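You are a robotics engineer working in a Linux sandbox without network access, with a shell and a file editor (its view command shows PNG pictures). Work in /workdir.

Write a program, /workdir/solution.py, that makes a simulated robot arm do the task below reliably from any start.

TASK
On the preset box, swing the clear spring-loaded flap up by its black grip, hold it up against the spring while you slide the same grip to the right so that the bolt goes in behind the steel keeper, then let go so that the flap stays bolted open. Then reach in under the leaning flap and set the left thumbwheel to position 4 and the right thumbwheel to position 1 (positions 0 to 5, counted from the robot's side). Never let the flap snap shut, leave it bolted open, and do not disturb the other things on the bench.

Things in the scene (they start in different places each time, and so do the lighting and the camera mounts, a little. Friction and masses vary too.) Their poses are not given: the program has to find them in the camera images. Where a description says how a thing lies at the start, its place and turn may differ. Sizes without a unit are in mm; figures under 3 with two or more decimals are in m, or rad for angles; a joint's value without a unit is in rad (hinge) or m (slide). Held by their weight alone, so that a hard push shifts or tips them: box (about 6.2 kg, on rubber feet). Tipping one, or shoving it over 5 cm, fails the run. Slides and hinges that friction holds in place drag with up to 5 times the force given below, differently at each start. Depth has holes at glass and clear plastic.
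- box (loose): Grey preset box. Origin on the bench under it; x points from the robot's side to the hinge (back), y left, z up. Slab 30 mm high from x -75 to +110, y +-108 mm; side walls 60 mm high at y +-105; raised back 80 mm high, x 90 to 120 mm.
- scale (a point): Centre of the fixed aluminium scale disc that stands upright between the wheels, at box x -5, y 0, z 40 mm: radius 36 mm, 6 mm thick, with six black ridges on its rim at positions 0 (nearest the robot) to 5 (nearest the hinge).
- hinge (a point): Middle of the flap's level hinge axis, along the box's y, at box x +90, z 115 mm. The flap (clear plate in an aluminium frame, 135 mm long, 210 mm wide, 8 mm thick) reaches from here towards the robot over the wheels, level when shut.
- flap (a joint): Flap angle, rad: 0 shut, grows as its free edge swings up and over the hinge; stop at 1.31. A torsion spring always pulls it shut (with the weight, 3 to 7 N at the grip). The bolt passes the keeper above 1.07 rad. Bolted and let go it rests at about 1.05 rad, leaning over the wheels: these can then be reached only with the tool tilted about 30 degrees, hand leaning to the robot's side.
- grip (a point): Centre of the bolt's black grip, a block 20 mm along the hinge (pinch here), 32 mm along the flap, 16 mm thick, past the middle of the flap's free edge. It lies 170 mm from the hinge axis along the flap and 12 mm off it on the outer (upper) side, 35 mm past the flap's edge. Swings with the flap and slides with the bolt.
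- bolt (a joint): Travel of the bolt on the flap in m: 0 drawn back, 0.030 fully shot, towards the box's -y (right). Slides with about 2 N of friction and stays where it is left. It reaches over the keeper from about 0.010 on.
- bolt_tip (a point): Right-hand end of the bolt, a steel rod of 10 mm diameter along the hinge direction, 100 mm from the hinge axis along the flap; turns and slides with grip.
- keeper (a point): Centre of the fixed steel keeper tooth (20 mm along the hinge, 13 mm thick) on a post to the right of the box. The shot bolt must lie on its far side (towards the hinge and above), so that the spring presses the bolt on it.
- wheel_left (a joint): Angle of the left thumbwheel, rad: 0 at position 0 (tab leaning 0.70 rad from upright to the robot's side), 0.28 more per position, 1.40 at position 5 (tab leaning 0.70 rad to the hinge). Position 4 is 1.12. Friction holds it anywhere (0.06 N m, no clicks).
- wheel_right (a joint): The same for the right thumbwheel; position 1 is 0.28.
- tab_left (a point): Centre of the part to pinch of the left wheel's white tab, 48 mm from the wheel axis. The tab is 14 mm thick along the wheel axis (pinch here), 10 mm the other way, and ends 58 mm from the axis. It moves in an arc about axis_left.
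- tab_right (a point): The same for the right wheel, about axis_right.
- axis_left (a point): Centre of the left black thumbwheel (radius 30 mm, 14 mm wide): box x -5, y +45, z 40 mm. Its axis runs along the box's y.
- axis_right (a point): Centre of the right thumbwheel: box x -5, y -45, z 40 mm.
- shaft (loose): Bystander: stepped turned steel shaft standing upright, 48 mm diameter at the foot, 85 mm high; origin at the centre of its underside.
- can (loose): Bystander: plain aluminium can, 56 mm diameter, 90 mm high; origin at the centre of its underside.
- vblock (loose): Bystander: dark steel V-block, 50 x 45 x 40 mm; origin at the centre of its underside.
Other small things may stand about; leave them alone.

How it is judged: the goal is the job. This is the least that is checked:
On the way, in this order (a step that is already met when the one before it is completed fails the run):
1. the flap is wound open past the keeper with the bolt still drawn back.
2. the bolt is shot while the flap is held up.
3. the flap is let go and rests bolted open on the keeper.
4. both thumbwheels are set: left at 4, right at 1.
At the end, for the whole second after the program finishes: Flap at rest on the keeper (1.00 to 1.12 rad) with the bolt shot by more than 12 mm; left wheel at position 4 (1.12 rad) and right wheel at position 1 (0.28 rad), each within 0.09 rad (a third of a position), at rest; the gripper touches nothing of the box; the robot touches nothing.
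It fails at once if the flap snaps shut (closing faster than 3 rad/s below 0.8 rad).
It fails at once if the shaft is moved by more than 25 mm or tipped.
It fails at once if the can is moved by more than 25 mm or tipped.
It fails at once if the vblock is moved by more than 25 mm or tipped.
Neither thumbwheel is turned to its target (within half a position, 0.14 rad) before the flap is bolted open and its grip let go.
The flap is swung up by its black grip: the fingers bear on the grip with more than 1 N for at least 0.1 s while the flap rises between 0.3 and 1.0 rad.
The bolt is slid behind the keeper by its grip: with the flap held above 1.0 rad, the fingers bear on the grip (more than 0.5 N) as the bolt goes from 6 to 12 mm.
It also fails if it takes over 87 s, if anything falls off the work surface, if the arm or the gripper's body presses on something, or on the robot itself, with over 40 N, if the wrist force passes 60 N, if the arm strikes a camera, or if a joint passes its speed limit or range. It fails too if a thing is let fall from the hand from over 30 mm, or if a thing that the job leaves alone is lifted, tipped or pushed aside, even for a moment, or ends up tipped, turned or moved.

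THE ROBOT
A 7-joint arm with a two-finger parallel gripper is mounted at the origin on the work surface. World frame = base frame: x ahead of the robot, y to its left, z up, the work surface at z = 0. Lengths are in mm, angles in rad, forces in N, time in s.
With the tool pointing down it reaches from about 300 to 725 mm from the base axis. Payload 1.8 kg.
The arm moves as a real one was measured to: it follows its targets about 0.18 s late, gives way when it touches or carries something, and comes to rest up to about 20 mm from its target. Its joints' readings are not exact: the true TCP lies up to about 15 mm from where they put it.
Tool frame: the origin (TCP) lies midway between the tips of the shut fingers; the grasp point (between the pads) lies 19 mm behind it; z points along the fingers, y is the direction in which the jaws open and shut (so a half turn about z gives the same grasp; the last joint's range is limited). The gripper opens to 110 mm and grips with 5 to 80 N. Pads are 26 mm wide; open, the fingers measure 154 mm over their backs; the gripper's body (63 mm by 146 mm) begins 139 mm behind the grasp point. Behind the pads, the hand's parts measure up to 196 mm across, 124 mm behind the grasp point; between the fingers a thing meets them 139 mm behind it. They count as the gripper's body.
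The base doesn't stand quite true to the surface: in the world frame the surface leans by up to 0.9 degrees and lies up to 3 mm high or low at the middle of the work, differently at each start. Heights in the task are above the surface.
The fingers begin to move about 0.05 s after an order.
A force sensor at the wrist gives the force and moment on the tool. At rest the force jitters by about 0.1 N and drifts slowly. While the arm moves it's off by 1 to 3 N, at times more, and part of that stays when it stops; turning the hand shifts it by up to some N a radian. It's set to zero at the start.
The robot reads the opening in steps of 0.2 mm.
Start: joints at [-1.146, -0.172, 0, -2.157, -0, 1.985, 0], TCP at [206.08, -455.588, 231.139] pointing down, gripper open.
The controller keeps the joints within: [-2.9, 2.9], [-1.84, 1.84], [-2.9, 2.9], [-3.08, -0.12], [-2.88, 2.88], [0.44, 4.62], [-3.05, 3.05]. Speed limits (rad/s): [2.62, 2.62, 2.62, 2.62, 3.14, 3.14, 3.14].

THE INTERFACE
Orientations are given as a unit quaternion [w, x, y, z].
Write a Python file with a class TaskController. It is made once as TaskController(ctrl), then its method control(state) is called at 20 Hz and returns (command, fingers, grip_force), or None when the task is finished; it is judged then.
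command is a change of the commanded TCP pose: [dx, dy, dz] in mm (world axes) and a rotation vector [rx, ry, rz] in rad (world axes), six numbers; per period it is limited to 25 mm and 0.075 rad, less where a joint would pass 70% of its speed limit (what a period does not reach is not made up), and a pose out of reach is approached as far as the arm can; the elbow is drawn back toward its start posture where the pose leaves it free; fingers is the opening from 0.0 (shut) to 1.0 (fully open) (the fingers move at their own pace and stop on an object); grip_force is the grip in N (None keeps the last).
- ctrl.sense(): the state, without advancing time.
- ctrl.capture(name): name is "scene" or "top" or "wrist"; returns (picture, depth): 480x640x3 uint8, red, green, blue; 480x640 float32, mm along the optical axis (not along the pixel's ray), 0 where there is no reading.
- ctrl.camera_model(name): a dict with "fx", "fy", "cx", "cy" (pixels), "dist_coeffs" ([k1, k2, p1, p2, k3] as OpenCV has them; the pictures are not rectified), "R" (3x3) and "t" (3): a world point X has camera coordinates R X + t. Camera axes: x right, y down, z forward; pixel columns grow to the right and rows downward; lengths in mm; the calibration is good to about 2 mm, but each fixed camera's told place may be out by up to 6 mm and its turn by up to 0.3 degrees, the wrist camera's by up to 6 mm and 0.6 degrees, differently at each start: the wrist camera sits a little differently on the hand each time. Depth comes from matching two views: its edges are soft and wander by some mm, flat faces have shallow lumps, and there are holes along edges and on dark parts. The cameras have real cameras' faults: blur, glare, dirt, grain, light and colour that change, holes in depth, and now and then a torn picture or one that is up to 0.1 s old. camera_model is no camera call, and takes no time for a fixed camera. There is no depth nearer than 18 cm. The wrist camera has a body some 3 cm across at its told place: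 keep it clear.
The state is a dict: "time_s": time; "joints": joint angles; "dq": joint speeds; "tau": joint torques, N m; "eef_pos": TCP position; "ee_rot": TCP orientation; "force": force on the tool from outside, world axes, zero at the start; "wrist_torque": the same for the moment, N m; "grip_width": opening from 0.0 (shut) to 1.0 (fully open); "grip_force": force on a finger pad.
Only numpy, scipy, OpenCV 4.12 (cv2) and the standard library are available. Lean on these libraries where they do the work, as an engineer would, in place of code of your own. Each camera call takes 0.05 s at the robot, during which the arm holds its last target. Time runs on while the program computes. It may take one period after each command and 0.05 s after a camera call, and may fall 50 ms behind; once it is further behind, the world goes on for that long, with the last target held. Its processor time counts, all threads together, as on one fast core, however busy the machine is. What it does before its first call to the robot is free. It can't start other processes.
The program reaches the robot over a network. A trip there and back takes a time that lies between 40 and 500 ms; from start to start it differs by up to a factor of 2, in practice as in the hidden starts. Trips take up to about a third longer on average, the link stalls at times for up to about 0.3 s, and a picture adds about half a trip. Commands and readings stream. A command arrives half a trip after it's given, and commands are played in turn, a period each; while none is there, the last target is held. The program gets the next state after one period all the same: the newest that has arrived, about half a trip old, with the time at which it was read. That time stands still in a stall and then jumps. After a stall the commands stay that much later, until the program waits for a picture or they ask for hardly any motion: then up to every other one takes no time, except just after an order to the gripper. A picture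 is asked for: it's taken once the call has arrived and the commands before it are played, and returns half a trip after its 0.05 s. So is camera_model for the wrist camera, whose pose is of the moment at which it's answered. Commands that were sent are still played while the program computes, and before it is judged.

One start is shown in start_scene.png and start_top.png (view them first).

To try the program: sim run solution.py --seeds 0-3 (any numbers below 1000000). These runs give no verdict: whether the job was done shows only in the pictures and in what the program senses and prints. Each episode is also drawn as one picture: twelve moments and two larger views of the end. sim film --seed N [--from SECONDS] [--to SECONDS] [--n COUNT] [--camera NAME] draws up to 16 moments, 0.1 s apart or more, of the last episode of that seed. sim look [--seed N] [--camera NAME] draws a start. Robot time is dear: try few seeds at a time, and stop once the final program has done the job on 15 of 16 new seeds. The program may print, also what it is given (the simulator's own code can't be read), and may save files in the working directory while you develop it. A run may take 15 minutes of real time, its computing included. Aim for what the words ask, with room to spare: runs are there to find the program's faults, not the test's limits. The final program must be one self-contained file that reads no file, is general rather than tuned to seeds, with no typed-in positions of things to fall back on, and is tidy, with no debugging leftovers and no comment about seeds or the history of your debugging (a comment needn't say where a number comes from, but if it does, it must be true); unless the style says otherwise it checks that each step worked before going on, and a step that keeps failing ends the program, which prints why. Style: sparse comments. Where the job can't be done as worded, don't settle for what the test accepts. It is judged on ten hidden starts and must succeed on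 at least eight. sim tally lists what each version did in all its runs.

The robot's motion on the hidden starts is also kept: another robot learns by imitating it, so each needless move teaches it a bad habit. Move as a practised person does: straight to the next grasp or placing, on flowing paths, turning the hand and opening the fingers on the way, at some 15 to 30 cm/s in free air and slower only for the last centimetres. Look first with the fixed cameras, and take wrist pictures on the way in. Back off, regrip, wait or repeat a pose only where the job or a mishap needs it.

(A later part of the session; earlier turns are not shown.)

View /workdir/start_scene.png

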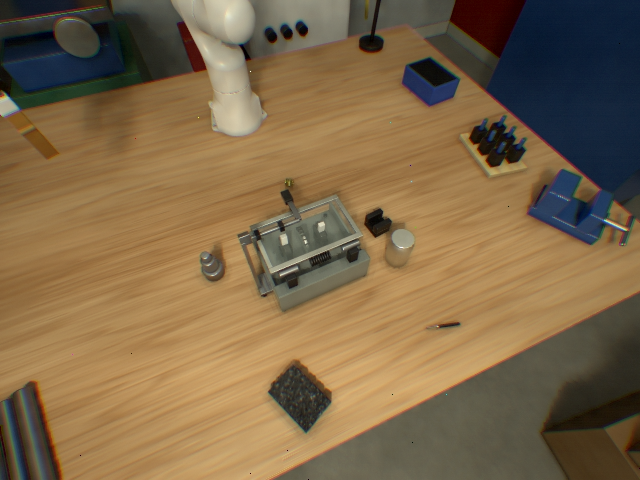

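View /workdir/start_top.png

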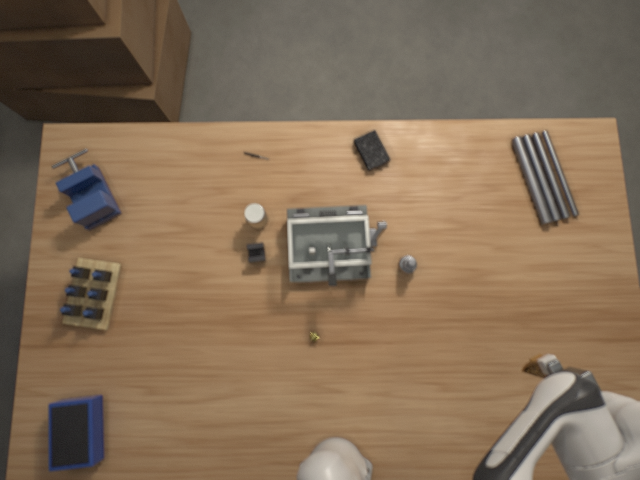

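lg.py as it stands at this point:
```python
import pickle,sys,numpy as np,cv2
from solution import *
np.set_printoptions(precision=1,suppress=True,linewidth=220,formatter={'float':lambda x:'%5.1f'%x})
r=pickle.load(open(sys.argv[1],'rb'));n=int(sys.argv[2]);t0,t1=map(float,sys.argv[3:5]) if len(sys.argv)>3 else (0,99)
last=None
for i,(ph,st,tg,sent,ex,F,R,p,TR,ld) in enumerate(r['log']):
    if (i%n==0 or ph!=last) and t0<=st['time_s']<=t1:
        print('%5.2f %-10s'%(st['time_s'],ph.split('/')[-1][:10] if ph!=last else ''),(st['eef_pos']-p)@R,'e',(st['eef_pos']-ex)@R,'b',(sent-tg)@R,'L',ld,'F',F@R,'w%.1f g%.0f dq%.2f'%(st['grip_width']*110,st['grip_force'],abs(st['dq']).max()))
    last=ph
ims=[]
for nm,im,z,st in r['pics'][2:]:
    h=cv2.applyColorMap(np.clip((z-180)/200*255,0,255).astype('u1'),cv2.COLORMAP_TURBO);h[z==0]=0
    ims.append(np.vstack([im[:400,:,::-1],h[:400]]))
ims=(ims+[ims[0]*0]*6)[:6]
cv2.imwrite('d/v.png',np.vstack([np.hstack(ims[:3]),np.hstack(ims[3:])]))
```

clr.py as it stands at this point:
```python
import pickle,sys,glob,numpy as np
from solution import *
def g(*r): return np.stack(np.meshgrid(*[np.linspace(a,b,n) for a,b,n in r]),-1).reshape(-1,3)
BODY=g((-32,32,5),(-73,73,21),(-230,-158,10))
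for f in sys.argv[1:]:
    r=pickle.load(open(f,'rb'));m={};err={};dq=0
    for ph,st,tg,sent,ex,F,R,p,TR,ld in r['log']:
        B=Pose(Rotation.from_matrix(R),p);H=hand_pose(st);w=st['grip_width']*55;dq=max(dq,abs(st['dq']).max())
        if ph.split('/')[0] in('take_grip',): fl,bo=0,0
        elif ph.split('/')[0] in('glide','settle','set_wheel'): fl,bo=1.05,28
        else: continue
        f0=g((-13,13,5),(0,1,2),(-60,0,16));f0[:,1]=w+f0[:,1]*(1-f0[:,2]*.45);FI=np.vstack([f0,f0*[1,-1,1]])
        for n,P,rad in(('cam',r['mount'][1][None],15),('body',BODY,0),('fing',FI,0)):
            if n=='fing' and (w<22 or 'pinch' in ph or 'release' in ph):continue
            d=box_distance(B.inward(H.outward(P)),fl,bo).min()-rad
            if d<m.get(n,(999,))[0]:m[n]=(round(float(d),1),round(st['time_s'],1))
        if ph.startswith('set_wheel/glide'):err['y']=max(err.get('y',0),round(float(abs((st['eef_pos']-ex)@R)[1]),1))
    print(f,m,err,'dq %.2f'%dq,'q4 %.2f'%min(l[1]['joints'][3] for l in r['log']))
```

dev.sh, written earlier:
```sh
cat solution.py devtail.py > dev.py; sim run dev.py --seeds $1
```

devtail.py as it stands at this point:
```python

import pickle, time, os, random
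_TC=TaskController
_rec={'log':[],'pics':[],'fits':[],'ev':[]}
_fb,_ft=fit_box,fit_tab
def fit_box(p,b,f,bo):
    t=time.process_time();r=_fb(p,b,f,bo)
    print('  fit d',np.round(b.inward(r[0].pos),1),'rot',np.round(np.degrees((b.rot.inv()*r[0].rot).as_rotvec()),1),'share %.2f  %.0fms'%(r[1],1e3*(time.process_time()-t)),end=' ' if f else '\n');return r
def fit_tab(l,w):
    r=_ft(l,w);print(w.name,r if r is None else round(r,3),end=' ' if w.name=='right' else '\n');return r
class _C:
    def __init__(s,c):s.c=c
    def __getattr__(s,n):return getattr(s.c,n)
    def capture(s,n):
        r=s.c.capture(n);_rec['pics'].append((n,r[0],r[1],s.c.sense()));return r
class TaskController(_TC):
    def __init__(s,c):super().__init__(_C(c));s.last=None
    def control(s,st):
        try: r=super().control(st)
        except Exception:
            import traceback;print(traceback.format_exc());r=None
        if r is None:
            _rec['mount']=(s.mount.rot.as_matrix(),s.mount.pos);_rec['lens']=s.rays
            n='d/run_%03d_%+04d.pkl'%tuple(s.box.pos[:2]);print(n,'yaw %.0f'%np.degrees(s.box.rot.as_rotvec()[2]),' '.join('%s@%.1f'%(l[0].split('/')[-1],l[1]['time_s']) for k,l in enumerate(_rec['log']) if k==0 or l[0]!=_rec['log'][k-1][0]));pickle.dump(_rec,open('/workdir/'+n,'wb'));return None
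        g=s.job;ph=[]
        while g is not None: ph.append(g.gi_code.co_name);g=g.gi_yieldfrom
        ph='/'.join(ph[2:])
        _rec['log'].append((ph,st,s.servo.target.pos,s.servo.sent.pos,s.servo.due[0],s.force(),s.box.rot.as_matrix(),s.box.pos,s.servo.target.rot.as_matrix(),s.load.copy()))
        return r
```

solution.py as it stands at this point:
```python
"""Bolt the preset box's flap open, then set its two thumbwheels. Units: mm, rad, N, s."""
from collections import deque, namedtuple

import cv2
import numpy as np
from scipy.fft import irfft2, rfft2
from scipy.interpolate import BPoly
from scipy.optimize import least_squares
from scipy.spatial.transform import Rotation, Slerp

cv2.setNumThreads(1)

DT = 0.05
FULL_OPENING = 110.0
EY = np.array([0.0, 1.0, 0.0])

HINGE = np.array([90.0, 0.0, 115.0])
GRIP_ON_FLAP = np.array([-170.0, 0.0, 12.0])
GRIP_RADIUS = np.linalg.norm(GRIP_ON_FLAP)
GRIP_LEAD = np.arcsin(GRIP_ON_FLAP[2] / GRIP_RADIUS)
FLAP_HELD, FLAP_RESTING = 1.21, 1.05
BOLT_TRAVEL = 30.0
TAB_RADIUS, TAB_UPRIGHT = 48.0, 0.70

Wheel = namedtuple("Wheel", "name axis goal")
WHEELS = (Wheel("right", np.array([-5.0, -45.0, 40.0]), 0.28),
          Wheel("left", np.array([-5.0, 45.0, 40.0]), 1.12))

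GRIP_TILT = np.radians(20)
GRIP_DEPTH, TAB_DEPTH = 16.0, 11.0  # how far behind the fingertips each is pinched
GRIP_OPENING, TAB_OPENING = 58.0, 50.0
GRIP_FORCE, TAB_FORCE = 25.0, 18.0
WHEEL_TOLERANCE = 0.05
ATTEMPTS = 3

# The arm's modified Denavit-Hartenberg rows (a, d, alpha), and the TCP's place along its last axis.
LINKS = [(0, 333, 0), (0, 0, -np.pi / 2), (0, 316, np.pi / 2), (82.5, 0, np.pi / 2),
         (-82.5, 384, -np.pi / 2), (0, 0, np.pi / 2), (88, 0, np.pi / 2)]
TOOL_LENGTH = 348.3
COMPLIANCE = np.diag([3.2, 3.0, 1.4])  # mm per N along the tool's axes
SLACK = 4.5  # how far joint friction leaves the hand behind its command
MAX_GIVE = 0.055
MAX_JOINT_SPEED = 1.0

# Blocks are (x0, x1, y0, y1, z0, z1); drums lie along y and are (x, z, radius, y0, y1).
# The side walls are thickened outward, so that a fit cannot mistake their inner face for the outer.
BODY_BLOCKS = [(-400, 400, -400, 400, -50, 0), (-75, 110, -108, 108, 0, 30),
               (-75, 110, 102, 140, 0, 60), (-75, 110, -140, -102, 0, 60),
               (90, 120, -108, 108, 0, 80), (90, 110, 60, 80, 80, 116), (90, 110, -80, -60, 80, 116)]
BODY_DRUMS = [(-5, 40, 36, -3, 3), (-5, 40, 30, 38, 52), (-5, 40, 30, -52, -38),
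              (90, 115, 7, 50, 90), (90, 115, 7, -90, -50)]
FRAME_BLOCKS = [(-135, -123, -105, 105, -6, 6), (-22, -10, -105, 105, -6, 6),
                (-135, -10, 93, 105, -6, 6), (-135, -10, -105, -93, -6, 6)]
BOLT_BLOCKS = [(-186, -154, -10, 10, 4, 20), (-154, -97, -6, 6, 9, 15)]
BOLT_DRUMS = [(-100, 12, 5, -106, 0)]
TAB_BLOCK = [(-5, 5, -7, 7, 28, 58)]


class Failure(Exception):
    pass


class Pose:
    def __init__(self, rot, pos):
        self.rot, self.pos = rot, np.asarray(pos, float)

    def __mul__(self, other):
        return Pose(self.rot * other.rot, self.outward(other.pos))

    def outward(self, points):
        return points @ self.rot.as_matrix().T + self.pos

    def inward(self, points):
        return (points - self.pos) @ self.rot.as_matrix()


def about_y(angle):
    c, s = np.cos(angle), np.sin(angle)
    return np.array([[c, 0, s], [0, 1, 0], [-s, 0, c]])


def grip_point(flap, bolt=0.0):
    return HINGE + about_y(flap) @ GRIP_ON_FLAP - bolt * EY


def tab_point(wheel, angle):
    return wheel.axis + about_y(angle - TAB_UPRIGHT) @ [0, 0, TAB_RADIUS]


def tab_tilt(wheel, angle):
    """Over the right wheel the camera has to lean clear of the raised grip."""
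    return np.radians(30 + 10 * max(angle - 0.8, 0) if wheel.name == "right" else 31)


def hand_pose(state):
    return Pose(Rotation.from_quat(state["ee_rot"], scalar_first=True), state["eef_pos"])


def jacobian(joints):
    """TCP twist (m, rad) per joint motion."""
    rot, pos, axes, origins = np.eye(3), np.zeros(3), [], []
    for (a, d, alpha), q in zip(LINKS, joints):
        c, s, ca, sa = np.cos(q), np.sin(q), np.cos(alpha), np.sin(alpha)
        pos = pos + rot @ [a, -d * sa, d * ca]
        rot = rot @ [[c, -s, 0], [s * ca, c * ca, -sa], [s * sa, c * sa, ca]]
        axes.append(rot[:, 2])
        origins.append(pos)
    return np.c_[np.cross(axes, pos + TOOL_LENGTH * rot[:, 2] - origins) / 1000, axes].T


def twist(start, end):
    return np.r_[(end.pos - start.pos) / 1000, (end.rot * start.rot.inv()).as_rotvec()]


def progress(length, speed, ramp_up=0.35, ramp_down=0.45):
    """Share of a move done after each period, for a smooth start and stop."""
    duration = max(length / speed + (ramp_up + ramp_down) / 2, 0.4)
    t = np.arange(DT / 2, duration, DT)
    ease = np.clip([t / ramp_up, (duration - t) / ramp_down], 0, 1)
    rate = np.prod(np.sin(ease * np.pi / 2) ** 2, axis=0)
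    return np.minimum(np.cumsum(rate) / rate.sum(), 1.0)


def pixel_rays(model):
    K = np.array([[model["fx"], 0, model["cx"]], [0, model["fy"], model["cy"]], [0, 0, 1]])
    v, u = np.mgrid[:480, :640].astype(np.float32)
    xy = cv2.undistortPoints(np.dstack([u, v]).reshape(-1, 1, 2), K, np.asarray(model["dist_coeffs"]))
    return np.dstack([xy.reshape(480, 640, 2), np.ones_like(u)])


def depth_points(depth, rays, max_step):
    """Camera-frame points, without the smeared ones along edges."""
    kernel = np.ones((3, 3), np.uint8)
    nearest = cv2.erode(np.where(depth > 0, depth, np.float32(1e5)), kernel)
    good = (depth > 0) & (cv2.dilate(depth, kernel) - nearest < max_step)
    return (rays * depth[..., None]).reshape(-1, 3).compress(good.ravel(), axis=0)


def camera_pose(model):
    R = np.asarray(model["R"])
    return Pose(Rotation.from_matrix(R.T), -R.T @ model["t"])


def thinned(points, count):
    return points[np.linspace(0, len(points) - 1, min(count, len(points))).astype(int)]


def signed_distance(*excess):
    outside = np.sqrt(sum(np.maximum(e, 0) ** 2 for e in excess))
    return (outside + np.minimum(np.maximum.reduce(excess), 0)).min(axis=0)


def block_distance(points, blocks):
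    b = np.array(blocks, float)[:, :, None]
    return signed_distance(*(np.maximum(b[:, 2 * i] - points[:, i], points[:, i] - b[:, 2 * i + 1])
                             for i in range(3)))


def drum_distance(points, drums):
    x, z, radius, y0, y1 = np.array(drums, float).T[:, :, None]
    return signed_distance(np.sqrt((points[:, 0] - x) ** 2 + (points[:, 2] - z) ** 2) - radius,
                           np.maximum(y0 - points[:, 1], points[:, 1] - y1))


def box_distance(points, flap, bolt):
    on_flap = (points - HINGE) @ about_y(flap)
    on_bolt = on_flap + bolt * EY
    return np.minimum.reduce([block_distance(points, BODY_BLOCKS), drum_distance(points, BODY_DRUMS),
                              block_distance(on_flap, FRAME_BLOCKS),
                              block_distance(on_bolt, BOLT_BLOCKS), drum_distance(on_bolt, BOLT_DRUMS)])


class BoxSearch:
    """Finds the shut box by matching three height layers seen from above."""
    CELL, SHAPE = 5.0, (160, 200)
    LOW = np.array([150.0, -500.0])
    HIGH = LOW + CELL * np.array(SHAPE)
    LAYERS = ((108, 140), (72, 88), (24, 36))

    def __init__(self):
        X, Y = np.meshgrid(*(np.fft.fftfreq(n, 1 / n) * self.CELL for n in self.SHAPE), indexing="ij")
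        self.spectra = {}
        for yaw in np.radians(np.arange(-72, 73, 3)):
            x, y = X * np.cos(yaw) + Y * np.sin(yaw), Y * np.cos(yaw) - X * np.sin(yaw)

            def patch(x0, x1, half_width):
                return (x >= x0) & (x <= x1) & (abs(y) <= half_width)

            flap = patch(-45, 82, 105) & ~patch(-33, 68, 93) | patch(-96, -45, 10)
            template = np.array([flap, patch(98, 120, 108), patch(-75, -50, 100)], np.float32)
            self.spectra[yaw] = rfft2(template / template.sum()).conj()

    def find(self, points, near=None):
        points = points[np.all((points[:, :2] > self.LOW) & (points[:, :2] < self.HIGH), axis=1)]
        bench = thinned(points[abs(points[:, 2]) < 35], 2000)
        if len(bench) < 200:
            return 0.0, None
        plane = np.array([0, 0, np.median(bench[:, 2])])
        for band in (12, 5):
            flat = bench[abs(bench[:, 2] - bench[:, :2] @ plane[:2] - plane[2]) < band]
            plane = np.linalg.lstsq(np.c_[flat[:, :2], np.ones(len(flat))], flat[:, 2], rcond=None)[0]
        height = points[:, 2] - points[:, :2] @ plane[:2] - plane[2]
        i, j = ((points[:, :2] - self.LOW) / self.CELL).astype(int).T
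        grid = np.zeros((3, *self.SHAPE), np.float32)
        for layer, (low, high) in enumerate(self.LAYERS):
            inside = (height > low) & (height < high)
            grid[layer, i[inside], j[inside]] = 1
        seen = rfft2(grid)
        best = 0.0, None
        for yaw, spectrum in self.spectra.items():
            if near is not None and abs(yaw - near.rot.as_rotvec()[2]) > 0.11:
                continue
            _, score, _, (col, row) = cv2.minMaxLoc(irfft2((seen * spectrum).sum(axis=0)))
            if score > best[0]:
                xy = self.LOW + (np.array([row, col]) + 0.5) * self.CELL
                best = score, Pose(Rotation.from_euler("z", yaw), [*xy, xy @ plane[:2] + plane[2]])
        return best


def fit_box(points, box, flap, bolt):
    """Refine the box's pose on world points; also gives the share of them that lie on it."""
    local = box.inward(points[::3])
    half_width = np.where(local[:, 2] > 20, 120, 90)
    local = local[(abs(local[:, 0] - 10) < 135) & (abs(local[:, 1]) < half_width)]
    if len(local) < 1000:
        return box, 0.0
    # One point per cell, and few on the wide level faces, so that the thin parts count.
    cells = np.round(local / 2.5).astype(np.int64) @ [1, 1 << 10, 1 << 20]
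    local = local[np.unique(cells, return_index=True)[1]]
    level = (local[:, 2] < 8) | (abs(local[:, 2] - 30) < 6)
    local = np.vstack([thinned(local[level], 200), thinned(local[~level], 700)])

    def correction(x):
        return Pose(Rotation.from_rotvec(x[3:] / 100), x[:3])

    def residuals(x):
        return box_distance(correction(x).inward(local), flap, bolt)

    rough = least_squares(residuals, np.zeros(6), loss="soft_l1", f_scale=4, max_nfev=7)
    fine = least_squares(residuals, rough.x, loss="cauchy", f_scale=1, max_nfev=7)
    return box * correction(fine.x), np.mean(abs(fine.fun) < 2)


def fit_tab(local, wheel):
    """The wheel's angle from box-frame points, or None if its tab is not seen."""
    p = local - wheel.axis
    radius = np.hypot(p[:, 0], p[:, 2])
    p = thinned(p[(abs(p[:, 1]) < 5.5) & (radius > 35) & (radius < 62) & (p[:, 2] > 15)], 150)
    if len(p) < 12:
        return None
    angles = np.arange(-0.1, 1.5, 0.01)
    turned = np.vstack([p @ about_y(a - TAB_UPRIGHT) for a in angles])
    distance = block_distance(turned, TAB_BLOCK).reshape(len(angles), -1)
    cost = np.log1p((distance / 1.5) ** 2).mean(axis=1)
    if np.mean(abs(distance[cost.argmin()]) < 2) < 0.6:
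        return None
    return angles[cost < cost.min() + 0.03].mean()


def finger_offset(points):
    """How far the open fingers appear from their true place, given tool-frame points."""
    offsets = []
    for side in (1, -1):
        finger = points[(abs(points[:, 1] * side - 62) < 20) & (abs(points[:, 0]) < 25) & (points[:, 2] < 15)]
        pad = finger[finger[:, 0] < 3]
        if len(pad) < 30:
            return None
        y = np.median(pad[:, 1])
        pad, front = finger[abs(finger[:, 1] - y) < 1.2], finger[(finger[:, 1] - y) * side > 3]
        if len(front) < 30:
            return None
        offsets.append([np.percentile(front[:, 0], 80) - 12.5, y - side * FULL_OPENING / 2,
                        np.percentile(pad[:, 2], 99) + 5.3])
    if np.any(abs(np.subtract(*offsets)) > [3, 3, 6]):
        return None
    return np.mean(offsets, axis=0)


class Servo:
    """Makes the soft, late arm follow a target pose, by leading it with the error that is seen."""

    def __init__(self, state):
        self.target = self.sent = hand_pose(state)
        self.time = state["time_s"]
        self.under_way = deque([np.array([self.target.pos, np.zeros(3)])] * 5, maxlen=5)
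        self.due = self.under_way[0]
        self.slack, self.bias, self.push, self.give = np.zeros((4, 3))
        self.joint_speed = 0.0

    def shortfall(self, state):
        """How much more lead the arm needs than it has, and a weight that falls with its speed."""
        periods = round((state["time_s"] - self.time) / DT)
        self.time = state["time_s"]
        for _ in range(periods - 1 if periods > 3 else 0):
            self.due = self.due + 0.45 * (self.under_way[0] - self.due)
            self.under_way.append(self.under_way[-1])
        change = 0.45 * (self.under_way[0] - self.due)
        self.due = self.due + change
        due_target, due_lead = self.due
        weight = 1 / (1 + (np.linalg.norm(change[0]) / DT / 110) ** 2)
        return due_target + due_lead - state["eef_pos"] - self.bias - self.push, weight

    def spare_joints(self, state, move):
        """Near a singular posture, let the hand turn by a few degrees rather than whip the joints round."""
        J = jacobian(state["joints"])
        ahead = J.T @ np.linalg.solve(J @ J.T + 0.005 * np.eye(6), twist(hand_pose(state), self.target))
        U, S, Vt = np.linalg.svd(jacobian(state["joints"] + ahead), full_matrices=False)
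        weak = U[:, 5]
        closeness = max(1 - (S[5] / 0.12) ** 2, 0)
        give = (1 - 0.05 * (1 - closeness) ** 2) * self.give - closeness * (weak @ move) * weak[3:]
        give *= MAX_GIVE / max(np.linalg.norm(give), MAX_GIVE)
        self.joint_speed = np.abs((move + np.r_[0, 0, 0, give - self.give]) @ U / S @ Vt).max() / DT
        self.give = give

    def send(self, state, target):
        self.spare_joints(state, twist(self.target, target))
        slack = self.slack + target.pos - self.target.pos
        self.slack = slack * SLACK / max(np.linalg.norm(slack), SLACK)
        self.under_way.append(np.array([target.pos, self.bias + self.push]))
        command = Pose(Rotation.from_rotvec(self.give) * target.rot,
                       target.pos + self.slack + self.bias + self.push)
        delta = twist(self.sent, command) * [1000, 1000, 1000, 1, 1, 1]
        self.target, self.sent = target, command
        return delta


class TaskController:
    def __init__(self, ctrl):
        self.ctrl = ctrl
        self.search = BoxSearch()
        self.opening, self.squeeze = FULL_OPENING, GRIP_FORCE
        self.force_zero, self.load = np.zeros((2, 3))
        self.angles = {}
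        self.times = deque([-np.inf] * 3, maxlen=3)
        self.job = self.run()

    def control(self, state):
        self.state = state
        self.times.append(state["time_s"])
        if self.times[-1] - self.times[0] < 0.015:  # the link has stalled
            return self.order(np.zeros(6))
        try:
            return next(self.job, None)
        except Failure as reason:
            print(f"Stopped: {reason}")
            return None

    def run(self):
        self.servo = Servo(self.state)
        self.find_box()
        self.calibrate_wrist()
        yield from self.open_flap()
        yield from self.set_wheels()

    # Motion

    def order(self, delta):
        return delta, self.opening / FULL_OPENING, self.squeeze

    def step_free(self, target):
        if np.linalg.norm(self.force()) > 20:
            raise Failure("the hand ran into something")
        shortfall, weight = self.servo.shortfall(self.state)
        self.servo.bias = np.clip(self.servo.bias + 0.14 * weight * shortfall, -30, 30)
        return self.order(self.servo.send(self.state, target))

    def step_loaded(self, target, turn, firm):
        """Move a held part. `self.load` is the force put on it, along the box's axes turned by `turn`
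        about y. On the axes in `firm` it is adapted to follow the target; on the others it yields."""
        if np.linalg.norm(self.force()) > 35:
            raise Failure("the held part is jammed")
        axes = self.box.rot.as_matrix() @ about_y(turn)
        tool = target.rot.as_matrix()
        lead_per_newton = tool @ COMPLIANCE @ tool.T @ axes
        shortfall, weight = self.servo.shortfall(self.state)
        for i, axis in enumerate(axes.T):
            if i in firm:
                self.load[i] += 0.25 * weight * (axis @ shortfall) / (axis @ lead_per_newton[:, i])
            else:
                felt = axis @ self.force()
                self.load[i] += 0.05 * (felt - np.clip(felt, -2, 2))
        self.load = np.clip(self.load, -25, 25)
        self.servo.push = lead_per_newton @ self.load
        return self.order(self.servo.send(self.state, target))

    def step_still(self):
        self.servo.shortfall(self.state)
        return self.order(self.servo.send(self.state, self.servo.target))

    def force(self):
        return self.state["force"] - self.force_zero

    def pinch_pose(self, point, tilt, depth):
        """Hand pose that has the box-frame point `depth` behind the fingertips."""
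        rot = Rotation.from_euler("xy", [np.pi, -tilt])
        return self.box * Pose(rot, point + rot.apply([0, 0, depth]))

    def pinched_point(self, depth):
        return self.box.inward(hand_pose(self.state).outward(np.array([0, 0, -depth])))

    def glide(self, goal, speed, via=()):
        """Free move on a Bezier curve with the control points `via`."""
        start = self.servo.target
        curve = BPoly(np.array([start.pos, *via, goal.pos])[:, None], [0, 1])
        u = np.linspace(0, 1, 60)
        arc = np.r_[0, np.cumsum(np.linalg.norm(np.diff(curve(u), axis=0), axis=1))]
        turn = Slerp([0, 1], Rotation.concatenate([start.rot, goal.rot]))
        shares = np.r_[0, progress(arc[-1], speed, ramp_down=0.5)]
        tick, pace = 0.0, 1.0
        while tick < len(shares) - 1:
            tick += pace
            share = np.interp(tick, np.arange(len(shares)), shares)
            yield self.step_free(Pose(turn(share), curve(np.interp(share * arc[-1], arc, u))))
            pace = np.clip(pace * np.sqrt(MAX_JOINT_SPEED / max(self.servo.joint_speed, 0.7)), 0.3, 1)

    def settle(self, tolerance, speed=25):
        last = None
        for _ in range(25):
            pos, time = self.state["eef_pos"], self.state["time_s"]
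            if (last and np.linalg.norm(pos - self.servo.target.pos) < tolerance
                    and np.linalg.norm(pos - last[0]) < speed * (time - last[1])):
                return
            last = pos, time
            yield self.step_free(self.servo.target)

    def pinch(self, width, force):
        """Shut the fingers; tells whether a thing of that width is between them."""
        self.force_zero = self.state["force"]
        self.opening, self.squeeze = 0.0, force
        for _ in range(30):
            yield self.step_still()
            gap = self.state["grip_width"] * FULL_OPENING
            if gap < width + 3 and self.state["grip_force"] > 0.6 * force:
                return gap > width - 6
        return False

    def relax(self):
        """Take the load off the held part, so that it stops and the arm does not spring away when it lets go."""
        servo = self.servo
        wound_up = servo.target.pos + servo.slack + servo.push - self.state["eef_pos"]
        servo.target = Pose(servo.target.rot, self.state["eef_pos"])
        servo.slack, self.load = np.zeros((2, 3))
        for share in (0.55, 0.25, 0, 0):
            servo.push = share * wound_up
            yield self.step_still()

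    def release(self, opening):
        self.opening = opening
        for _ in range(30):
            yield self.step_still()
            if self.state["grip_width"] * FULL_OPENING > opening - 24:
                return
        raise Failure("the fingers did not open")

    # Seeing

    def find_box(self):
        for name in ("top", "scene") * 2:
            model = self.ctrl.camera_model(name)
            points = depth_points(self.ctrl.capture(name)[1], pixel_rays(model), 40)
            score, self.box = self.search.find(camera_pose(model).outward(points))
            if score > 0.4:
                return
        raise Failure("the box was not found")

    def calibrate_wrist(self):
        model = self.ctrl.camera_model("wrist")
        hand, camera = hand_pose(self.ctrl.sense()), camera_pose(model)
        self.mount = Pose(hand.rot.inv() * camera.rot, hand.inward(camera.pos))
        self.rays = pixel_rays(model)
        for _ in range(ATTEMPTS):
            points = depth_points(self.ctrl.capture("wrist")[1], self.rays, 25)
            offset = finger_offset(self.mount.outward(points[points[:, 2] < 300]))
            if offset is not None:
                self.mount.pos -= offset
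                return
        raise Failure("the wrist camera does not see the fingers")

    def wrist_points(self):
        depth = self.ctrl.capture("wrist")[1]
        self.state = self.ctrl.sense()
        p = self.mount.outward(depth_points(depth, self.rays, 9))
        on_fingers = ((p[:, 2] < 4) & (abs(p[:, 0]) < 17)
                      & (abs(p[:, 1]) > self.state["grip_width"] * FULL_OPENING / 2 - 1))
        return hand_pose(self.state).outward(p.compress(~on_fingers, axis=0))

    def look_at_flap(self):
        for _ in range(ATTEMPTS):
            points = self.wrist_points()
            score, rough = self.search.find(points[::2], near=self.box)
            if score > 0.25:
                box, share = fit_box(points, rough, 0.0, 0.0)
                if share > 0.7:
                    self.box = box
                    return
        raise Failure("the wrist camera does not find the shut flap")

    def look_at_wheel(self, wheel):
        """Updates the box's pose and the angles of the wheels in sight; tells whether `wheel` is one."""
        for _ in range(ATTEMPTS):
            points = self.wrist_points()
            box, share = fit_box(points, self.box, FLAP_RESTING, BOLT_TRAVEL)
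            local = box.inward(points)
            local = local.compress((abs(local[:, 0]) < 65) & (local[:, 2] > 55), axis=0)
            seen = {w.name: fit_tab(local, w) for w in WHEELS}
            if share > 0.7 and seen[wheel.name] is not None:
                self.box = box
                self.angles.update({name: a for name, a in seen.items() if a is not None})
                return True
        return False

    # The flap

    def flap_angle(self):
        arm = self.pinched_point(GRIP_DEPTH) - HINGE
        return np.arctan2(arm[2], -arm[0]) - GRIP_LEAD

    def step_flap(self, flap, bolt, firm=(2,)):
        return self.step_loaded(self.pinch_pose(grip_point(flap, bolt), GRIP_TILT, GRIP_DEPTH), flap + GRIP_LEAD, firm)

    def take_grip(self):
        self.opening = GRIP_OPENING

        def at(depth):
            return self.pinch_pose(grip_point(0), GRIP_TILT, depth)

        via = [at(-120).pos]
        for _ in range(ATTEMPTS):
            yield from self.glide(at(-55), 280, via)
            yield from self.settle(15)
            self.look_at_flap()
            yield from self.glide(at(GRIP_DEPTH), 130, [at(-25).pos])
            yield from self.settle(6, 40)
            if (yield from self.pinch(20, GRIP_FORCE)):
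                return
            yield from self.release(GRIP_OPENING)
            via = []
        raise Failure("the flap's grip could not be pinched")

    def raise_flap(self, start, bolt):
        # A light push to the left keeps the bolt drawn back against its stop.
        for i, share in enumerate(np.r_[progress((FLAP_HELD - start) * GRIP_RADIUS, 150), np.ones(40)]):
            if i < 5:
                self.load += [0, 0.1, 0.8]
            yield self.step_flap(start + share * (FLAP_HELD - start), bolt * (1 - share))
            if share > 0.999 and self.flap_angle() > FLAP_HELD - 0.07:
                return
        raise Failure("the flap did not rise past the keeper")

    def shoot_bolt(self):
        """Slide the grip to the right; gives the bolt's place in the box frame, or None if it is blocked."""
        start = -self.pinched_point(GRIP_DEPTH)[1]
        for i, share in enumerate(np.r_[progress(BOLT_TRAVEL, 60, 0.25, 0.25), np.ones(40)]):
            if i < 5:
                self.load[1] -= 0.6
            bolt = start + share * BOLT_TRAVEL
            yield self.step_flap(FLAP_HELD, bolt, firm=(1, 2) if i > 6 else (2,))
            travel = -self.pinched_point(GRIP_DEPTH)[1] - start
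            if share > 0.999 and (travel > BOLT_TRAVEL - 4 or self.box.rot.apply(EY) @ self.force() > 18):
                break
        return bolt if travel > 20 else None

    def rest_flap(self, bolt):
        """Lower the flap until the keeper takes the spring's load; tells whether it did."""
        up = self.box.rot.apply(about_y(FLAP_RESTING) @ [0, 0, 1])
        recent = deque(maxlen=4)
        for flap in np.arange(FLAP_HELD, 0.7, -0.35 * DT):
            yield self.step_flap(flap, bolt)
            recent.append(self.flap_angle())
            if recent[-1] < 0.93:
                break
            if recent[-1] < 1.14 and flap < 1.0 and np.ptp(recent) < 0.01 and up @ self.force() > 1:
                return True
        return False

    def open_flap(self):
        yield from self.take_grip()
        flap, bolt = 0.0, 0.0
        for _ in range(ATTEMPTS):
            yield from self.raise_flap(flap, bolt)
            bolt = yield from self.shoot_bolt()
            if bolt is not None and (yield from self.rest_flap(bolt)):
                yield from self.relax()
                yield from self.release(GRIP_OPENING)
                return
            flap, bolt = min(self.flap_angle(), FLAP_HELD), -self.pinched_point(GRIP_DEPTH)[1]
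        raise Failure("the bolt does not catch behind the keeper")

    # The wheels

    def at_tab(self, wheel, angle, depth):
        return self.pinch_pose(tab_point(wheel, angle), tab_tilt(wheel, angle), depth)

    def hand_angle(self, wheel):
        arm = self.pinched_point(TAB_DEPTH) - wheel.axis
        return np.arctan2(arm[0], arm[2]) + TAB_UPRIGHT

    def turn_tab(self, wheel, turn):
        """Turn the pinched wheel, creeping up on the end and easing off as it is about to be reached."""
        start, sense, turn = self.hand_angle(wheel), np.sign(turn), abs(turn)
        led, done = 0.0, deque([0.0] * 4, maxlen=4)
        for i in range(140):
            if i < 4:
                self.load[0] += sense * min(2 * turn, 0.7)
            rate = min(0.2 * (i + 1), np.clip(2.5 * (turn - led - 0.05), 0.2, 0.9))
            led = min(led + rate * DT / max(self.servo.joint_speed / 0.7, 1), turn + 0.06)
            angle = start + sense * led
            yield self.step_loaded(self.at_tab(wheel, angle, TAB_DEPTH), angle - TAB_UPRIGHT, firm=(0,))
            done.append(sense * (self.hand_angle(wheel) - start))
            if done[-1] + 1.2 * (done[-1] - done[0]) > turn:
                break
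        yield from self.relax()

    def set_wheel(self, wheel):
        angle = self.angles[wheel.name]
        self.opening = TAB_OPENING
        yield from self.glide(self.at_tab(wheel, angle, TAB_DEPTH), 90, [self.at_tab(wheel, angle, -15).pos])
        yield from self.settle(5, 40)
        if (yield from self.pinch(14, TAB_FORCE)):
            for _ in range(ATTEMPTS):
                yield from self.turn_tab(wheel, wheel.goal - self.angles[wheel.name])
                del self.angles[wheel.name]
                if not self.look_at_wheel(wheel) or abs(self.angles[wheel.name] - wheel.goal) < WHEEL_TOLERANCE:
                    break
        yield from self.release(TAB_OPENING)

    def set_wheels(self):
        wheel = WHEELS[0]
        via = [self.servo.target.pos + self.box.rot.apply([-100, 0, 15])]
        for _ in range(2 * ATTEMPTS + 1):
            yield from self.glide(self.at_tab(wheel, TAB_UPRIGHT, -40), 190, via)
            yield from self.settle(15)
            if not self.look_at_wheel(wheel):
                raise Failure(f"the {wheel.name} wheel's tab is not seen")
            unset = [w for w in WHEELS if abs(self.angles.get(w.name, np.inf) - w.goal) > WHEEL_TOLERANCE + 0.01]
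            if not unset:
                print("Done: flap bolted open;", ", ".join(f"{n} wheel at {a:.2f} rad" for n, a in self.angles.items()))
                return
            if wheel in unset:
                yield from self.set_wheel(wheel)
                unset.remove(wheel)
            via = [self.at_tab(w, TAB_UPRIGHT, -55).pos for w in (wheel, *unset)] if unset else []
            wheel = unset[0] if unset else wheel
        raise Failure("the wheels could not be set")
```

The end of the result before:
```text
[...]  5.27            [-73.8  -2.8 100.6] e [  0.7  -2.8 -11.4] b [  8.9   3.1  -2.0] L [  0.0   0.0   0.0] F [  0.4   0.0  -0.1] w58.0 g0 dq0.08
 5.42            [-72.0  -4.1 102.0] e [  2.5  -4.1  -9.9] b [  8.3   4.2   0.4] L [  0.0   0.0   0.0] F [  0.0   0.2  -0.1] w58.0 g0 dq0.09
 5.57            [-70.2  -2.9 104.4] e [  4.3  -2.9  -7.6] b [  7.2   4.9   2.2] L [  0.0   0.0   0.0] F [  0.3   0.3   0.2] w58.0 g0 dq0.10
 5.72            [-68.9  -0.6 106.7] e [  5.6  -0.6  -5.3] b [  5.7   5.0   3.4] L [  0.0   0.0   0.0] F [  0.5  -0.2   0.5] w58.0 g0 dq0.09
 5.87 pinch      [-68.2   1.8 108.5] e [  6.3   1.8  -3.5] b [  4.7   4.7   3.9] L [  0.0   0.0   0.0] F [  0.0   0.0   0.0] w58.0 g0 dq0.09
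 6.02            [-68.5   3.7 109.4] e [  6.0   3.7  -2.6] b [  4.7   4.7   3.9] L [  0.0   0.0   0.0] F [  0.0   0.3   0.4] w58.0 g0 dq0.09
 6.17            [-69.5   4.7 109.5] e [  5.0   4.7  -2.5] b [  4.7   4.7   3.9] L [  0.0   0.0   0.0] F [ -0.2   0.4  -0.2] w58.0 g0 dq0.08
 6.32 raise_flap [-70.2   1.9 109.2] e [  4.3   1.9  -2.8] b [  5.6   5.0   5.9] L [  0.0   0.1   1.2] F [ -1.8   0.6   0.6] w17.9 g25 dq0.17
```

```bash
cd /workdir; python3 lg.py d/run_544_+002.pkl 1 3.2 4.7 | cut -c1-100;  python3 lg.py d/run_544_+002.pkl 3 11.6 13.7 | cut -c1-100; python3 - <<'E'
import pickle,glob,numpy as np
for f in glob.glob('/workdir/d/run*'):
    L=pickle.load(open(f,'rb'))['log'];t=np.array([l[1]['time_s'] for l in L]);d=np.diff(t)
    print(f,[(round(t[i],2),np.round(d[i-1:i+3]*1000).astype(int).tolist()) for i in range(1,len(d)-3) if d[i]<.012 and d[i-1]>=.012])
E
```

```text
 3.22            [-100.1   2.9 172.6] e [ -1.1   3.1  -6.3] b [  2.5   4.3  -4.1] L [  0.0   0.0   0
 3.27 glide      [-108.0   4.4 156.8] e [ -0.8   2.6  -6.9] b [  2.6   4.2  -3.4] L [  0.0   0.0   0
 3.62            [-106.6   3.3 159.4] e [  0.6   1.5  -4.2] b [  2.8   3.8  -2.9] L [  0.0   0.0   0
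 3.67            [-106.6   3.4 159.5] e [  0.6   1.6  -4.1] b [  3.3   3.2  -2.3] L [  0.0   0.0   0
 3.71            [-106.6   3.4 159.6] e [  0.6   1.6  -4.1] b [  3.7   2.6  -1.7] L [  0.0   0.0   0
 3.75            [-106.6   3.4 159.6] e [  0.6   1.6  -4.0] b [  3.8   2.1  -1.3] L [  0.0   0.0   0
 3.82            [-106.5   3.2 159.8] e [  0.7   1.4  -3.8] b [  3.6   1.9  -1.1] L [  0.0   0.0   0
 3.87            [-106.3   2.8 160.2] e [  0.6   1.0  -3.2] b [  3.4   1.8  -1.1] L [  0.0   0.0   0
 3.92            [-105.9   2.0 160.5] e [  0.2   0.3  -2.3] b [  3.2   1.8  -1.1] L [  0.0   0.0   0
 3.97            [-104.8   0.9 160.7] e [ -0.3  -0.6  -0.8] b [  3.0   2.0  -1.3] L [  0.0   0.0   0
 3.97            [-104.8   0.9 160.7] e [ -2.7  -0.4   1.3] b [  3.1   2.1  -1.7] L [  0.0   0.0   0
 3.97            [-104.8   0.9 160.7] e [ -2.7  -0.4   1.3] b [  3.1   2.1  -1.7] L [  0.0   0.0   0
 3.97            [-104.8   0.9 160.7] e [ -2.7  -0.4   1.3] b [  3.1   2.1  -1.7] L [  0.0   0.0   0
 3.97            [-104.8   0.9 160.7] e [ -2.7  -0.4   1.3] b [  3.1   2.1  -1.7] L [  0.0   0.0   0
 4.22            [-92.5  -1.1 150.6] e [ -6.5  -1.4  13.5] b [  3.4   2.2  -2.6] L [  0.0   0.0   0.
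 4.25            [-91.9  -0.7 147.7] e [ -7.6  -0.9  13.5] b [  3.9   2.3  -4.0] L [  0.0   0.0   0.
 4.32            [-91.5   0.1 142.4] e [ -8.0  -0.1   9.9] b [  4.7   2.3  -5.0] L [  0.0   0.0   0.
 4.37            [-90.6   0.4 139.4] e [ -7.7   0.3   7.7] b [  5.4   2.2  -5.6] L [  0.0   0.0   0.
 4.42            [-88.9   0.6 136.7] e [ -6.3   0.5   5.5] b [  5.9   2.1  -5.9] L [  0.0   0.0   0.
 4.46            [-87.7   0.7 134.4] e [ -6.2   0.6   5.8] b [  6.2   2.1  -6.1] L [  0.0   0.0   0.
 4.52            [-86.7   0.9 131.3] e [ -6.8   0.8   6.0] b [  6.6   2.0  -6.4] L [  0.0   0.0   0.
 4.57            [-86.2   0.7 129.1] e [ -7.7   0.7   7.3] b [  7.0   2.0  -6.9] L [  0.0   0.0   0.
 4.61 settle     [-85.4   0.6 127.6] e [ -8.2   0.6   8.9] b [  7.6   1.9  -7.6] L [  0.0   0.0   0.
 4.67            [-83.4   0.5 125.4] e [ -7.2   0.5   9.1] b [  8.2   1.9  -8.3] L [  0.0   0.0   0.
11.72            [ -5.4 -30.0 243.9] e [ 29.0   8.3  24.0] b [ -7.3   0.5  -2.9] L [  0.0   0.0   0.
11.85            [-25.0 -31.8 228.6] e [ 13.2   8.5  35.8] b [ -8.3  -0.3  -6.0] L [  0.0   0.0   0.
12.02            [-39.4 -34.3 196.5] e [ -3.8   7.9  31.5] b [ -7.9  -1.0  -8.9] L [  0.0   0.0   0.
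12.17            [-43.6 -39.9 166.9] e [-13.3   3.8  25.6] b [ -6.4  -1.6 -11.9] L [  0.0   0.0   0.
12.22 settle     [-43.5 -42.4 157.9] e [-14.8   1.8  22.5] b [ -5.6  -1.6 -13.0] L [  0.0   0.0   0.
12.30            [-42.3 -46.1 143.9] e [-15.8  -1.4  16.3] b [ -3.3  -1.3 -15.3] L [  0.0   0.0   0.
12.47            [-39.2 -50.2 120.8] e [-13.9  -5.3  -2.7] b [  0.6   0.0 -15.3] L [  0.0   0.0   0.
12.61            [-37.4 -50.6 110.0] e [-12.4  -5.6 -12.8] b [  3.4   1.5 -11.1] L [  0.0   0.0   0.
12.77            [-36.4 -50.9 105.5] e [-11.4  -5.9 -17.2] b [  6.1   2.9  -6.7] L [  0.0   0.0   0.
12.91            [-34.4 -50.3 105.2] e [ -9.4  -5.3 -17.4] b [  8.4   4.3  -2.4] L [  0.0   0.0   0.
13.07            [-29.3 -48.3 109.8] e [ -4.3  -3.3 -12.8] b [  9.4   5.0   0.7] L [  0.0   0.0   0.
13.22            [-24.2 -46.6 115.2] e [  0.8  -1.6  -7.5] b [  8.9   5.3   2.3] L [  0.0   0.0   0.
13.36            [-21.2 -44.9 118.7] e [  3.8   0.1  -3.9] b [  7.8   5.2   3.0] L [  0.0   0.0   0.
13.46 glide      [-16.3 -47.3 124.1] e [  5.3   1.2  -1.9] b [  6.5   4.5   3.2] L [  0.0   0.0   0.
/workdir/d/run_586_-005.pkl [(np.float64(4.73), [25, 0, 0, 167]), (np.float64(9.61), [50, 8, 0, 133]), (np.float64(16.78), [42, 8, 0, 0]), (np.float64(17.18), [50, 8, 92, 50]), (np.float64(18.97), [33, 0, 0, 0]), (np.float64(25.06), [33, 0, 0, 175])]
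/workdir/d/run_532_+010.pkl [(np.float64(7.32), [25, 0, 133, 50]), (np.float64(11.08), [50, 8, 100, 42]), (np.float64(12.98), [58, 8, 83, 58]), (np.float64(14.93), [17, 0, 0, 0])]
/workdir/d/run_544_+002.pkl [(np.float64(3.97), [50, 0, 0, 0]), (np.float64(12.3), [42, 0, 117, 50]), (np.float64(15.98), [25, 0, 117, 58])]
/workdir/d/run_526_-013.pkl [(np.float64(0.71), [50, 8, 92, 50]), (np.float64(9.45), [50, 0, 100, 50]), (np.float64(16.39), [33, 8, 100, 58]), (np.float64(18.38), [50, 0, 100, 58]), (np.float64(22.14), [50, 8, 0, 0]), (np.float64(24.06), [25, 0, 0, 0]), (np.float64(26.92), [67, 0, 0, 0]), (np.float64(28.42), [50, 0, 0, 0]), (np.float64(30.15), [33, 0, 0, 0]), (np.float64(31.82), [25, 0, 0, 0])]
```

```bash
cd /workdir; python3 - <<'E'
s=open('solution.py').read()
def rep(a,b):
    global s
    assert s.count(a)==1,(s.count(a),a);s=s.replace(a,b)
def span(a,b,new):
    global s
    i=s.index(a);j=s.index(b,i);s=s[:i]+new+s[j:]
span("class Servo:","class TaskController:",'''class Servo:
    """Makes the soft, late arm follow a target pose by leading it: with `slack` against joint friction,
    `bias` against its standing error and `push` against the load of a held part."""

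    def __init__(self, state):
        self.target = self.wanted = self.sent = hand_pose(state)
        self.slack, self.bias, self.push, self.give = np.zeros((4, 3))
        self.joint_speed = 0.0
        self.catch_up()

    def catch_up(self):
        """Note that all commands so far have been played."""
        now = np.array([self.target.pos, self.bias + self.push])
        self.under_way, self.due = deque([now] * 5, maxlen=5), deque([now] * 7, maxlen=7)

    def shortfall(self, state, allow_late):
        """How much more lead the arm needs than it has; discounted while it moves fast."""
        gaps = np.array(self.due).sum(axis=1) - state["eef_pos"] - self.bias - self.push
        gap = min(gaps, key=np.linalg.norm) if allow_late else gaps[-1]
        speed = np.linalg.norm(self.due[-1][0] - self.due[-2][0]) / DT
        return gap / (1 + (speed / 110) ** 2)

    def send(self, state, target):
        self.due.append(self.due[-1] + 0.45 * (self.under_way[0] - self.due[-1]))
        self.under_way.append(np.array([target.pos, self.bias + self.push]))
        wanted = Pose(target.rot, target.pos + self.slack + self.bias + self.push)

        # Near a singular posture the hand may turn by a few degrees rather than whip the joints round.
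        J = jacobian(state["joints"])
        ahead = J.T @ np.linalg.solve(J @ J.T + 0.005 * np.eye(6), twist(hand_pose(state), self.sent))
        U, S, Vt = np.linalg.svd(jacobian(state["joints"] + ahead), full_matrices=False)
        weak, closeness = U[:, 5], max(1 - (S[5] / 0.12) ** 2, 0)
        self.give *= 1 - 0.05 * (1 - closeness) ** 2
        self.give = limited(self.give - closeness * (weak @ twist(self.wanted, wanted)) * weak[3:], MAX_GIVE)

        # What would be too fast for the joints is left for the next periods.
        move = twist(self.sent, Pose(Rotation.from_rotvec(self.give) * wanted.rot, wanted.pos))
        self.joint_speed = np.abs(move @ U / S @ Vt).max() / DT
        move /= max(1, self.joint_speed / MAX_JOINT_SPEED, np.linalg.norm(move[:3]) / 0.024)
        move[:3] *= 1000
        self.sent = Pose(Rotation.from_rotvec(move[3:]) * self.sent.rot, self.sent.pos + move[:3])
        self.target, self.wanted = target, wanted
        return move


''')
rep("def progress(",'''def limited(vector, length):
    return vector * length / max(np.linalg.norm(vector), length)


def progress(''')
rep("MAX_JOINT_SPEED = 1.0","EASY_JOINT_SPEED, MAX_JOINT_SPEED = 0.9, 1.3")
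rep("np.sqrt(MAX_JOINT_SPEED / max(self.servo.joint_speed, 0.7))","np.sqrt(EASY_JOINT_SPEED / max(self.servo.joint_speed, 0.65))")
rep("        self.times = deque([-np.inf] * 3, maxlen=3)\n","        self.state = None\n")
span("        self.state = state\n        self.times","        try:",'''        self.fresh = self.state is None or state["time_s"] > self.state["time_s"] + 0.02
        self.state = state
''')
span("    def order(self","    def force(self",'''    def step(self, target):
        return self.servo.send(self.state, target), self.opening / FULL_OPENING, self.squeeze

    def step_free(self, target):
        if np.linalg.norm(self.force()) > 20:
            raise Failure("the hand ran into something")
        servo = self.servo
        servo.slack = limited(servo.slack + 0.7 * (target.pos - servo.target.pos), SLACK)
        if self.fresh:
            servo.bias = limited(servo.bias + 0.14 * servo.shortfall(self.state, allow_late=True), 35)
        return self.step(target)

    def step_loaded(self, target, turn, firm=(), advance=None):
        """Move a held part. `self.load` is the force put on it, along the box's axes turned by `turn` about y.
        On the axes in `firm` it is adapted to follow the target, and on the others it yields. If `advance`
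        is given, the command moves on by that much along the first axis, whatever the target does."""
        if np.linalg.norm(self.force()) > 35:
            raise Failure("the held part is jammed")
        axes = self.box.rot.as_matrix() @ about_y(turn)
        tool = target.rot.as_matrix()
        lead_per_newton = tool @ COMPLIANCE @ tool.T @ axes
        shortfall = self.servo.shortfall(self.state, allow_late=False)
        for i in (2, 1, 0):
            axis, stiffness = axes[:, i], 1 / (axes[:, i] @ lead_per_newton[:, i])
            if i == 0 and advance is not None:
                moved = target.pos + lead_per_newton @ self.load - self.servo.target.pos - self.servo.push
                self.load[i] += stiffness * (advance - axis @ moved)
            elif self.fresh and i in firm:
                self.load[i] += 0.25 * stiffness * (axis @ shortfall)
            elif self.fresh:
                felt = axis @ self.force()
                self.load[i] += 0.05 * (felt - np.clip(felt, -2, 2))
        self.load = np.clip(self.load, -25, 25)
        self.servo.push = lead_per_newton @ self.load
        return self.step(target)

    def step_still(self):
        return self.step(self.servo.target)

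''')
span("    def settle(self","    def pinch(self",'''    def settle(self, tolerance, speed):
        """Wait until the hand is near its target and slow; the tolerance widens as the wait goes on."""
        last = self.state
        for i in range(50):
            yield self.step_free(self.servo.target)
            pos, time = self.state["eef_pos"], self.state["time_s"]
            if (np.linalg.norm(pos - self.servo.target.pos) < tolerance + 0.25 * i
                    and np.linalg.norm(pos - last["eef_pos"]) < speed * (time - last["time_s"])):
                return
            last = self.state
        raise Failure("the hand does not get to its target")

''')
s=s.replace("self.settle(15)","self.settle(15, 30)")
span("    def relax(self","    # Seeing",'''    def release(self, opening):
        """Ease the load off as the fingers open, so that the arm does not spring away."""
        servo = self.servo
        wound_up = servo.target.pos + servo.slack + servo.push - self.state["eef_pos"]
        servo.target = Pose(servo.target.rot, self.state["eef_pos"])
        servo.slack, self.load = np.zeros((2, 3))
        for i in range(40):
            servo.push = max(0.8 - 0.2 * i, 0) * wound_up
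            if i == 3:
                self.opening = opening
            yield self.step_still()
            if i >= 4 and self.state["grip_width"] * FULL_OPENING > opening - 24:
                servo.catch_up()
                return
        raise Failure("the fingers did not open")

''')
rep("                yield from self.relax()\n","")
rep("""        self.state = self.ctrl.sense()
""","""        self.state = self.ctrl.sense()
        self.servo.catch_up()
""")
rep("""            yield self.step_flap(flap, bolt)
            recent.append(self.flap_angle())
""","""            yield self.step_flap(flap, bolt)
            if not self.fresh:
                continue
            recent.append(self.flap_angle())
""")
span("    def turn_tab(self","    def set_wheel(self",'''    def turn_tab(self, wheel, turn):
        """Drive the pinched tab along its arc, the slower the less of the turn is left."""
        start, sense, turn = self.hand_angle(wheel), np.sign(turn), abs(turn)
        track = deque([(self.state["time_s"] - 0.15, 0.0)], maxlen=4)
        reached = speed = 0.0
        for _ in range(160):
            if self.fresh:
                time, done = self.state["time_s"], sense * (self.hand_angle(wheel) - start)
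                track.append((time, done))
                rate = max(done - track[0][1], 0) / (time - track[0][0])
                left = (turn - done - ARM_DELAY * rate) * TAB_RADIUS
                if left < 0:
                    break
                reached = min(max(reached, done + ARM_DELAY * rate), reached + 0.06)
                speed = min(speed + 15, np.clip(2.5 * left + 6, 8, 55) / max(self.servo.joint_speed / 0.7, 1))
            else:
                speed *= 0.6
            angle = start + sense * reached
            yield self.step_loaded(self.at_tab(wheel, angle, TAB_DEPTH), angle - TAB_UPRIGHT,
                                   advance=sense * speed * DT)
        else:
            raise Failure(f"the {wheel.name} wheel does not turn")
        for _ in range(3):
            yield self.step_still()

''')
rep("MAX_GIVE =","ARM_DELAY = 0.3\nMAX_GIVE =")
rep("def step_flap(self, flap, bolt, firm=(2,)):\n        return self.step_loaded(self.pinch_pose(grip_point(flap, bolt), GRIP_TILT, GRIP_DEPTH), flap + GRIP_LEAD, firm)","def step_flap(self, flap, bolt, firm=(2,)):\n        target = self.pinch_pose(grip_point(flap, bolt), GRIP_TILT, GRIP_DEPTH)\n        return self.step_loaded(target, flap + GRIP_LEAD, firm)")
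rep("self.load += [0, 0.1, 0.8]","self.load += [0, 0.1, 1.2]")
rep("self.load[1] -= 0.6","self.load[1] -= 0.8")
open('solution.py','w').write(s)
E
sed -i 's/s.servo.due\[0\]/s.servo.due[-1][0]/' devtail.py; mv d/run* d/old; bash dev.sh 0,2,3 | grep -v drawn; python3 clr.py d/run*
```

```text
seed 0: ran (23.14 s, 0.72 s of it while the program computed)
  peaks (forces smoothed over 0.04 s; joint_speed as a share of its limit): {'wrist_N': 11.42, 'joint_speed': 0.39}
  printed:
      fit d [ 1.4 -2.2  0.2] rot [ 0.1 -0.7 -0.8] share 0.91  84ms
      fit d [-2.6  4.  -1.1] rot [0.1 0.3 0.3] share 0.88  84ms right 0.765 left 0.445
      fit d [-2.3  1.5 -1.1] rot [0.1 0.2 0.2] share 0.90  84ms right 0.315 left None
      fit d [3.7 0.3 1.4] rot [ 0.2  0.  -0.2] share 0.87  76ms right 0.31 left 0.455
      fit d [-1.1 -2.1 -3.8] rot [ 0.1 -0.1  0. ] share 0.94  80ms right 0.325 left 1.085
      fit d [-0.3  0.4  2.9] rot [-0.2 -0.  -0.1] share 0.88  81ms right 0.305 left 1.155
    Done: flap bolted open; right wheel at 0.30 rad, left wheel at 1.15 rad
    d/run_526_-015.pkl yaw -13 glide@0.0 settle@2.7 glide@3.0 settle@4.2 pinch@4.4 raise_flap@4.6 shoot_bolt@6.5 rest_flap@7.7 release@8.8 glide@9.1 settle@10.6 glide@10.8 settle@12.0 pinch@12.2 turn_tab@12.4 release@14.5 glide@15.1 settle@16.1 glide@16.4 settle@17.6 pinch@17.9 turn_tab@18.1 release@19.3 glide@19.9 settle@21.2
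seed 2: ran (29.75 s, 0.74 s of it while the program computed)
  peaks (forces smoothed over 0.04 s; joint_speed as a share of its limit): {'wrist_N': 10.61, 'joint_speed': 0.3}
  printed:
      fit d [ 0.8 -1.8  0.6] rot [ 0.  -1.1 -0. ] share 0.89  80ms
      fit d [-5.2  4.4 -1.8] rot [0.3 0.7 0.4] share 0.86  72ms right 0.825 left 0.57
      fit d [-3.7 -0.4 -1.7] rot [0.  0.1 0. ] share 0.89  75ms right 0.345 left 0.55
      fit d [ 1.1 -0.   0.4] rot [-0. -0.  0.] share 0.86  84ms right 0.23 left 0.575
      fit d [ 1.2 -0.   0.9] rot [ 0.   0.1 -0.1] share 0.89  72ms right 0.24 left 0.56
      fit d [ 4.3 -0.5  1.6] rot [ 0.1 -0.6 -0.1] share 0.86  80ms right 0.245 left 0.575
      fit d [-0.7 -0.4 -1.5] rot [-0.1  0.1  0. ] share 0.94  72ms right 0.245 left 1.075
      fit d [-1.2  0.1  0.7] rot [ 0.   0.3 -0. ] share 0.87  76ms right 0.24 left 1.105
    Done: flap bolted open; right wheel at 0.24 rad, left wheel at 1.10 rad
    d/run_585_-004.pkl yaw -30 glide@0.0 settle@3.0 glide@3.7 settle@4.9 pinch@5.1 raise_flap@5.5 shoot_bolt@7.3 rest_flap@8.4 release@9.4 glide@9.9 settle@11.3 glide@11.6 settle@13.0 pinch@13.1 turn_tab@13.4 release@21.4 glide@22.0 settle@23.0 glide@23.4 settle@24.5 pinch@24.7 turn_tab@25.0 release@26.3 glide@27.0 settle@27.7
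seed 3: ran (24.2 s, 0.72 s of it while the program computed)
  peaks (forces smoothed over 0.04 s; joint_speed as a share of its limit): {'wrist_N': 11.35, 'joint_speed': 0.47}
  printed:
      fit d [ 3.4 -4.7  0.2] rot [-1.  -1.   1.7] share 0.92  83ms
      fit d [1.  0.8 0.7] rot [ 0.1 -0.   0.2] share 0.87  80ms right 1.045 left 0.56
      fit d [-3.7  0.3 -2.1] rot [-0.   0.7  0.1] share 0.89  84ms right 0.32 left None
      fit d [4.8 1.7 3. ] rot [ 0.3 -0.8 -0.3] share 0.86  76ms right 0.3 left 0.54
      fit d [ 2.1  0.2 -1. ] rot [-0.1  0.2  0.1] share 0.91  80ms right 0.305 left 1.035
      fit d [-1.3 -0.2  1. ] rot [-0.  -0.   0.1] share 0.94  65ms right 0.295 left 1.17
      fit d [-1.2  1.5 -0.8] rot [ 0.  -0.1 -0. ] share 0.88  72ms right 0.305 left 1.18
    Done: flap bolted open; right wheel at 0.30 rad, left wheel at 1.18 rad
    d/run_532_+013.pkl yaw 17 glide@0.0 settle@2.6 glide@2.9 settle@4.2 pinch@4.3 raise_flap@4.5 shoot_bolt@6.4 rest_flap@7.3 release@8.4 glide@8.8 settle@10.2 glide@10.4 settle@11.9 pinch@12.1 turn_tab@12.4 release@14.6 glide@15.4 settle@16.5 glide@16.9 settle@18.2 pinch@18.5 turn_tab@18.8 release@20.8 glide@21.3 settle@22.4
3 run
d/run_526_-015.pkl {'cam': (36.2, 12.5), 'body': (41.8, 19.9), 'fing': (7.8, 17.6)} {'y': 11.7} dq 1.05 q4 -2.96
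d/run_532_+013.pkl {'cam': (26.4, 12.4), 'body': (44.4, 21.7), 'fing': (4.5, 21.6)} {'y': 8.6} dq 1.26 q4 -2.89
d/run_585_-004.pkl {'cam': (35.0, 13.3), 'body': (46.1, 26.7), 'fing': (8.3, 9.9)} {'y': 10.2} dq 0.92 q4 -2.67
```

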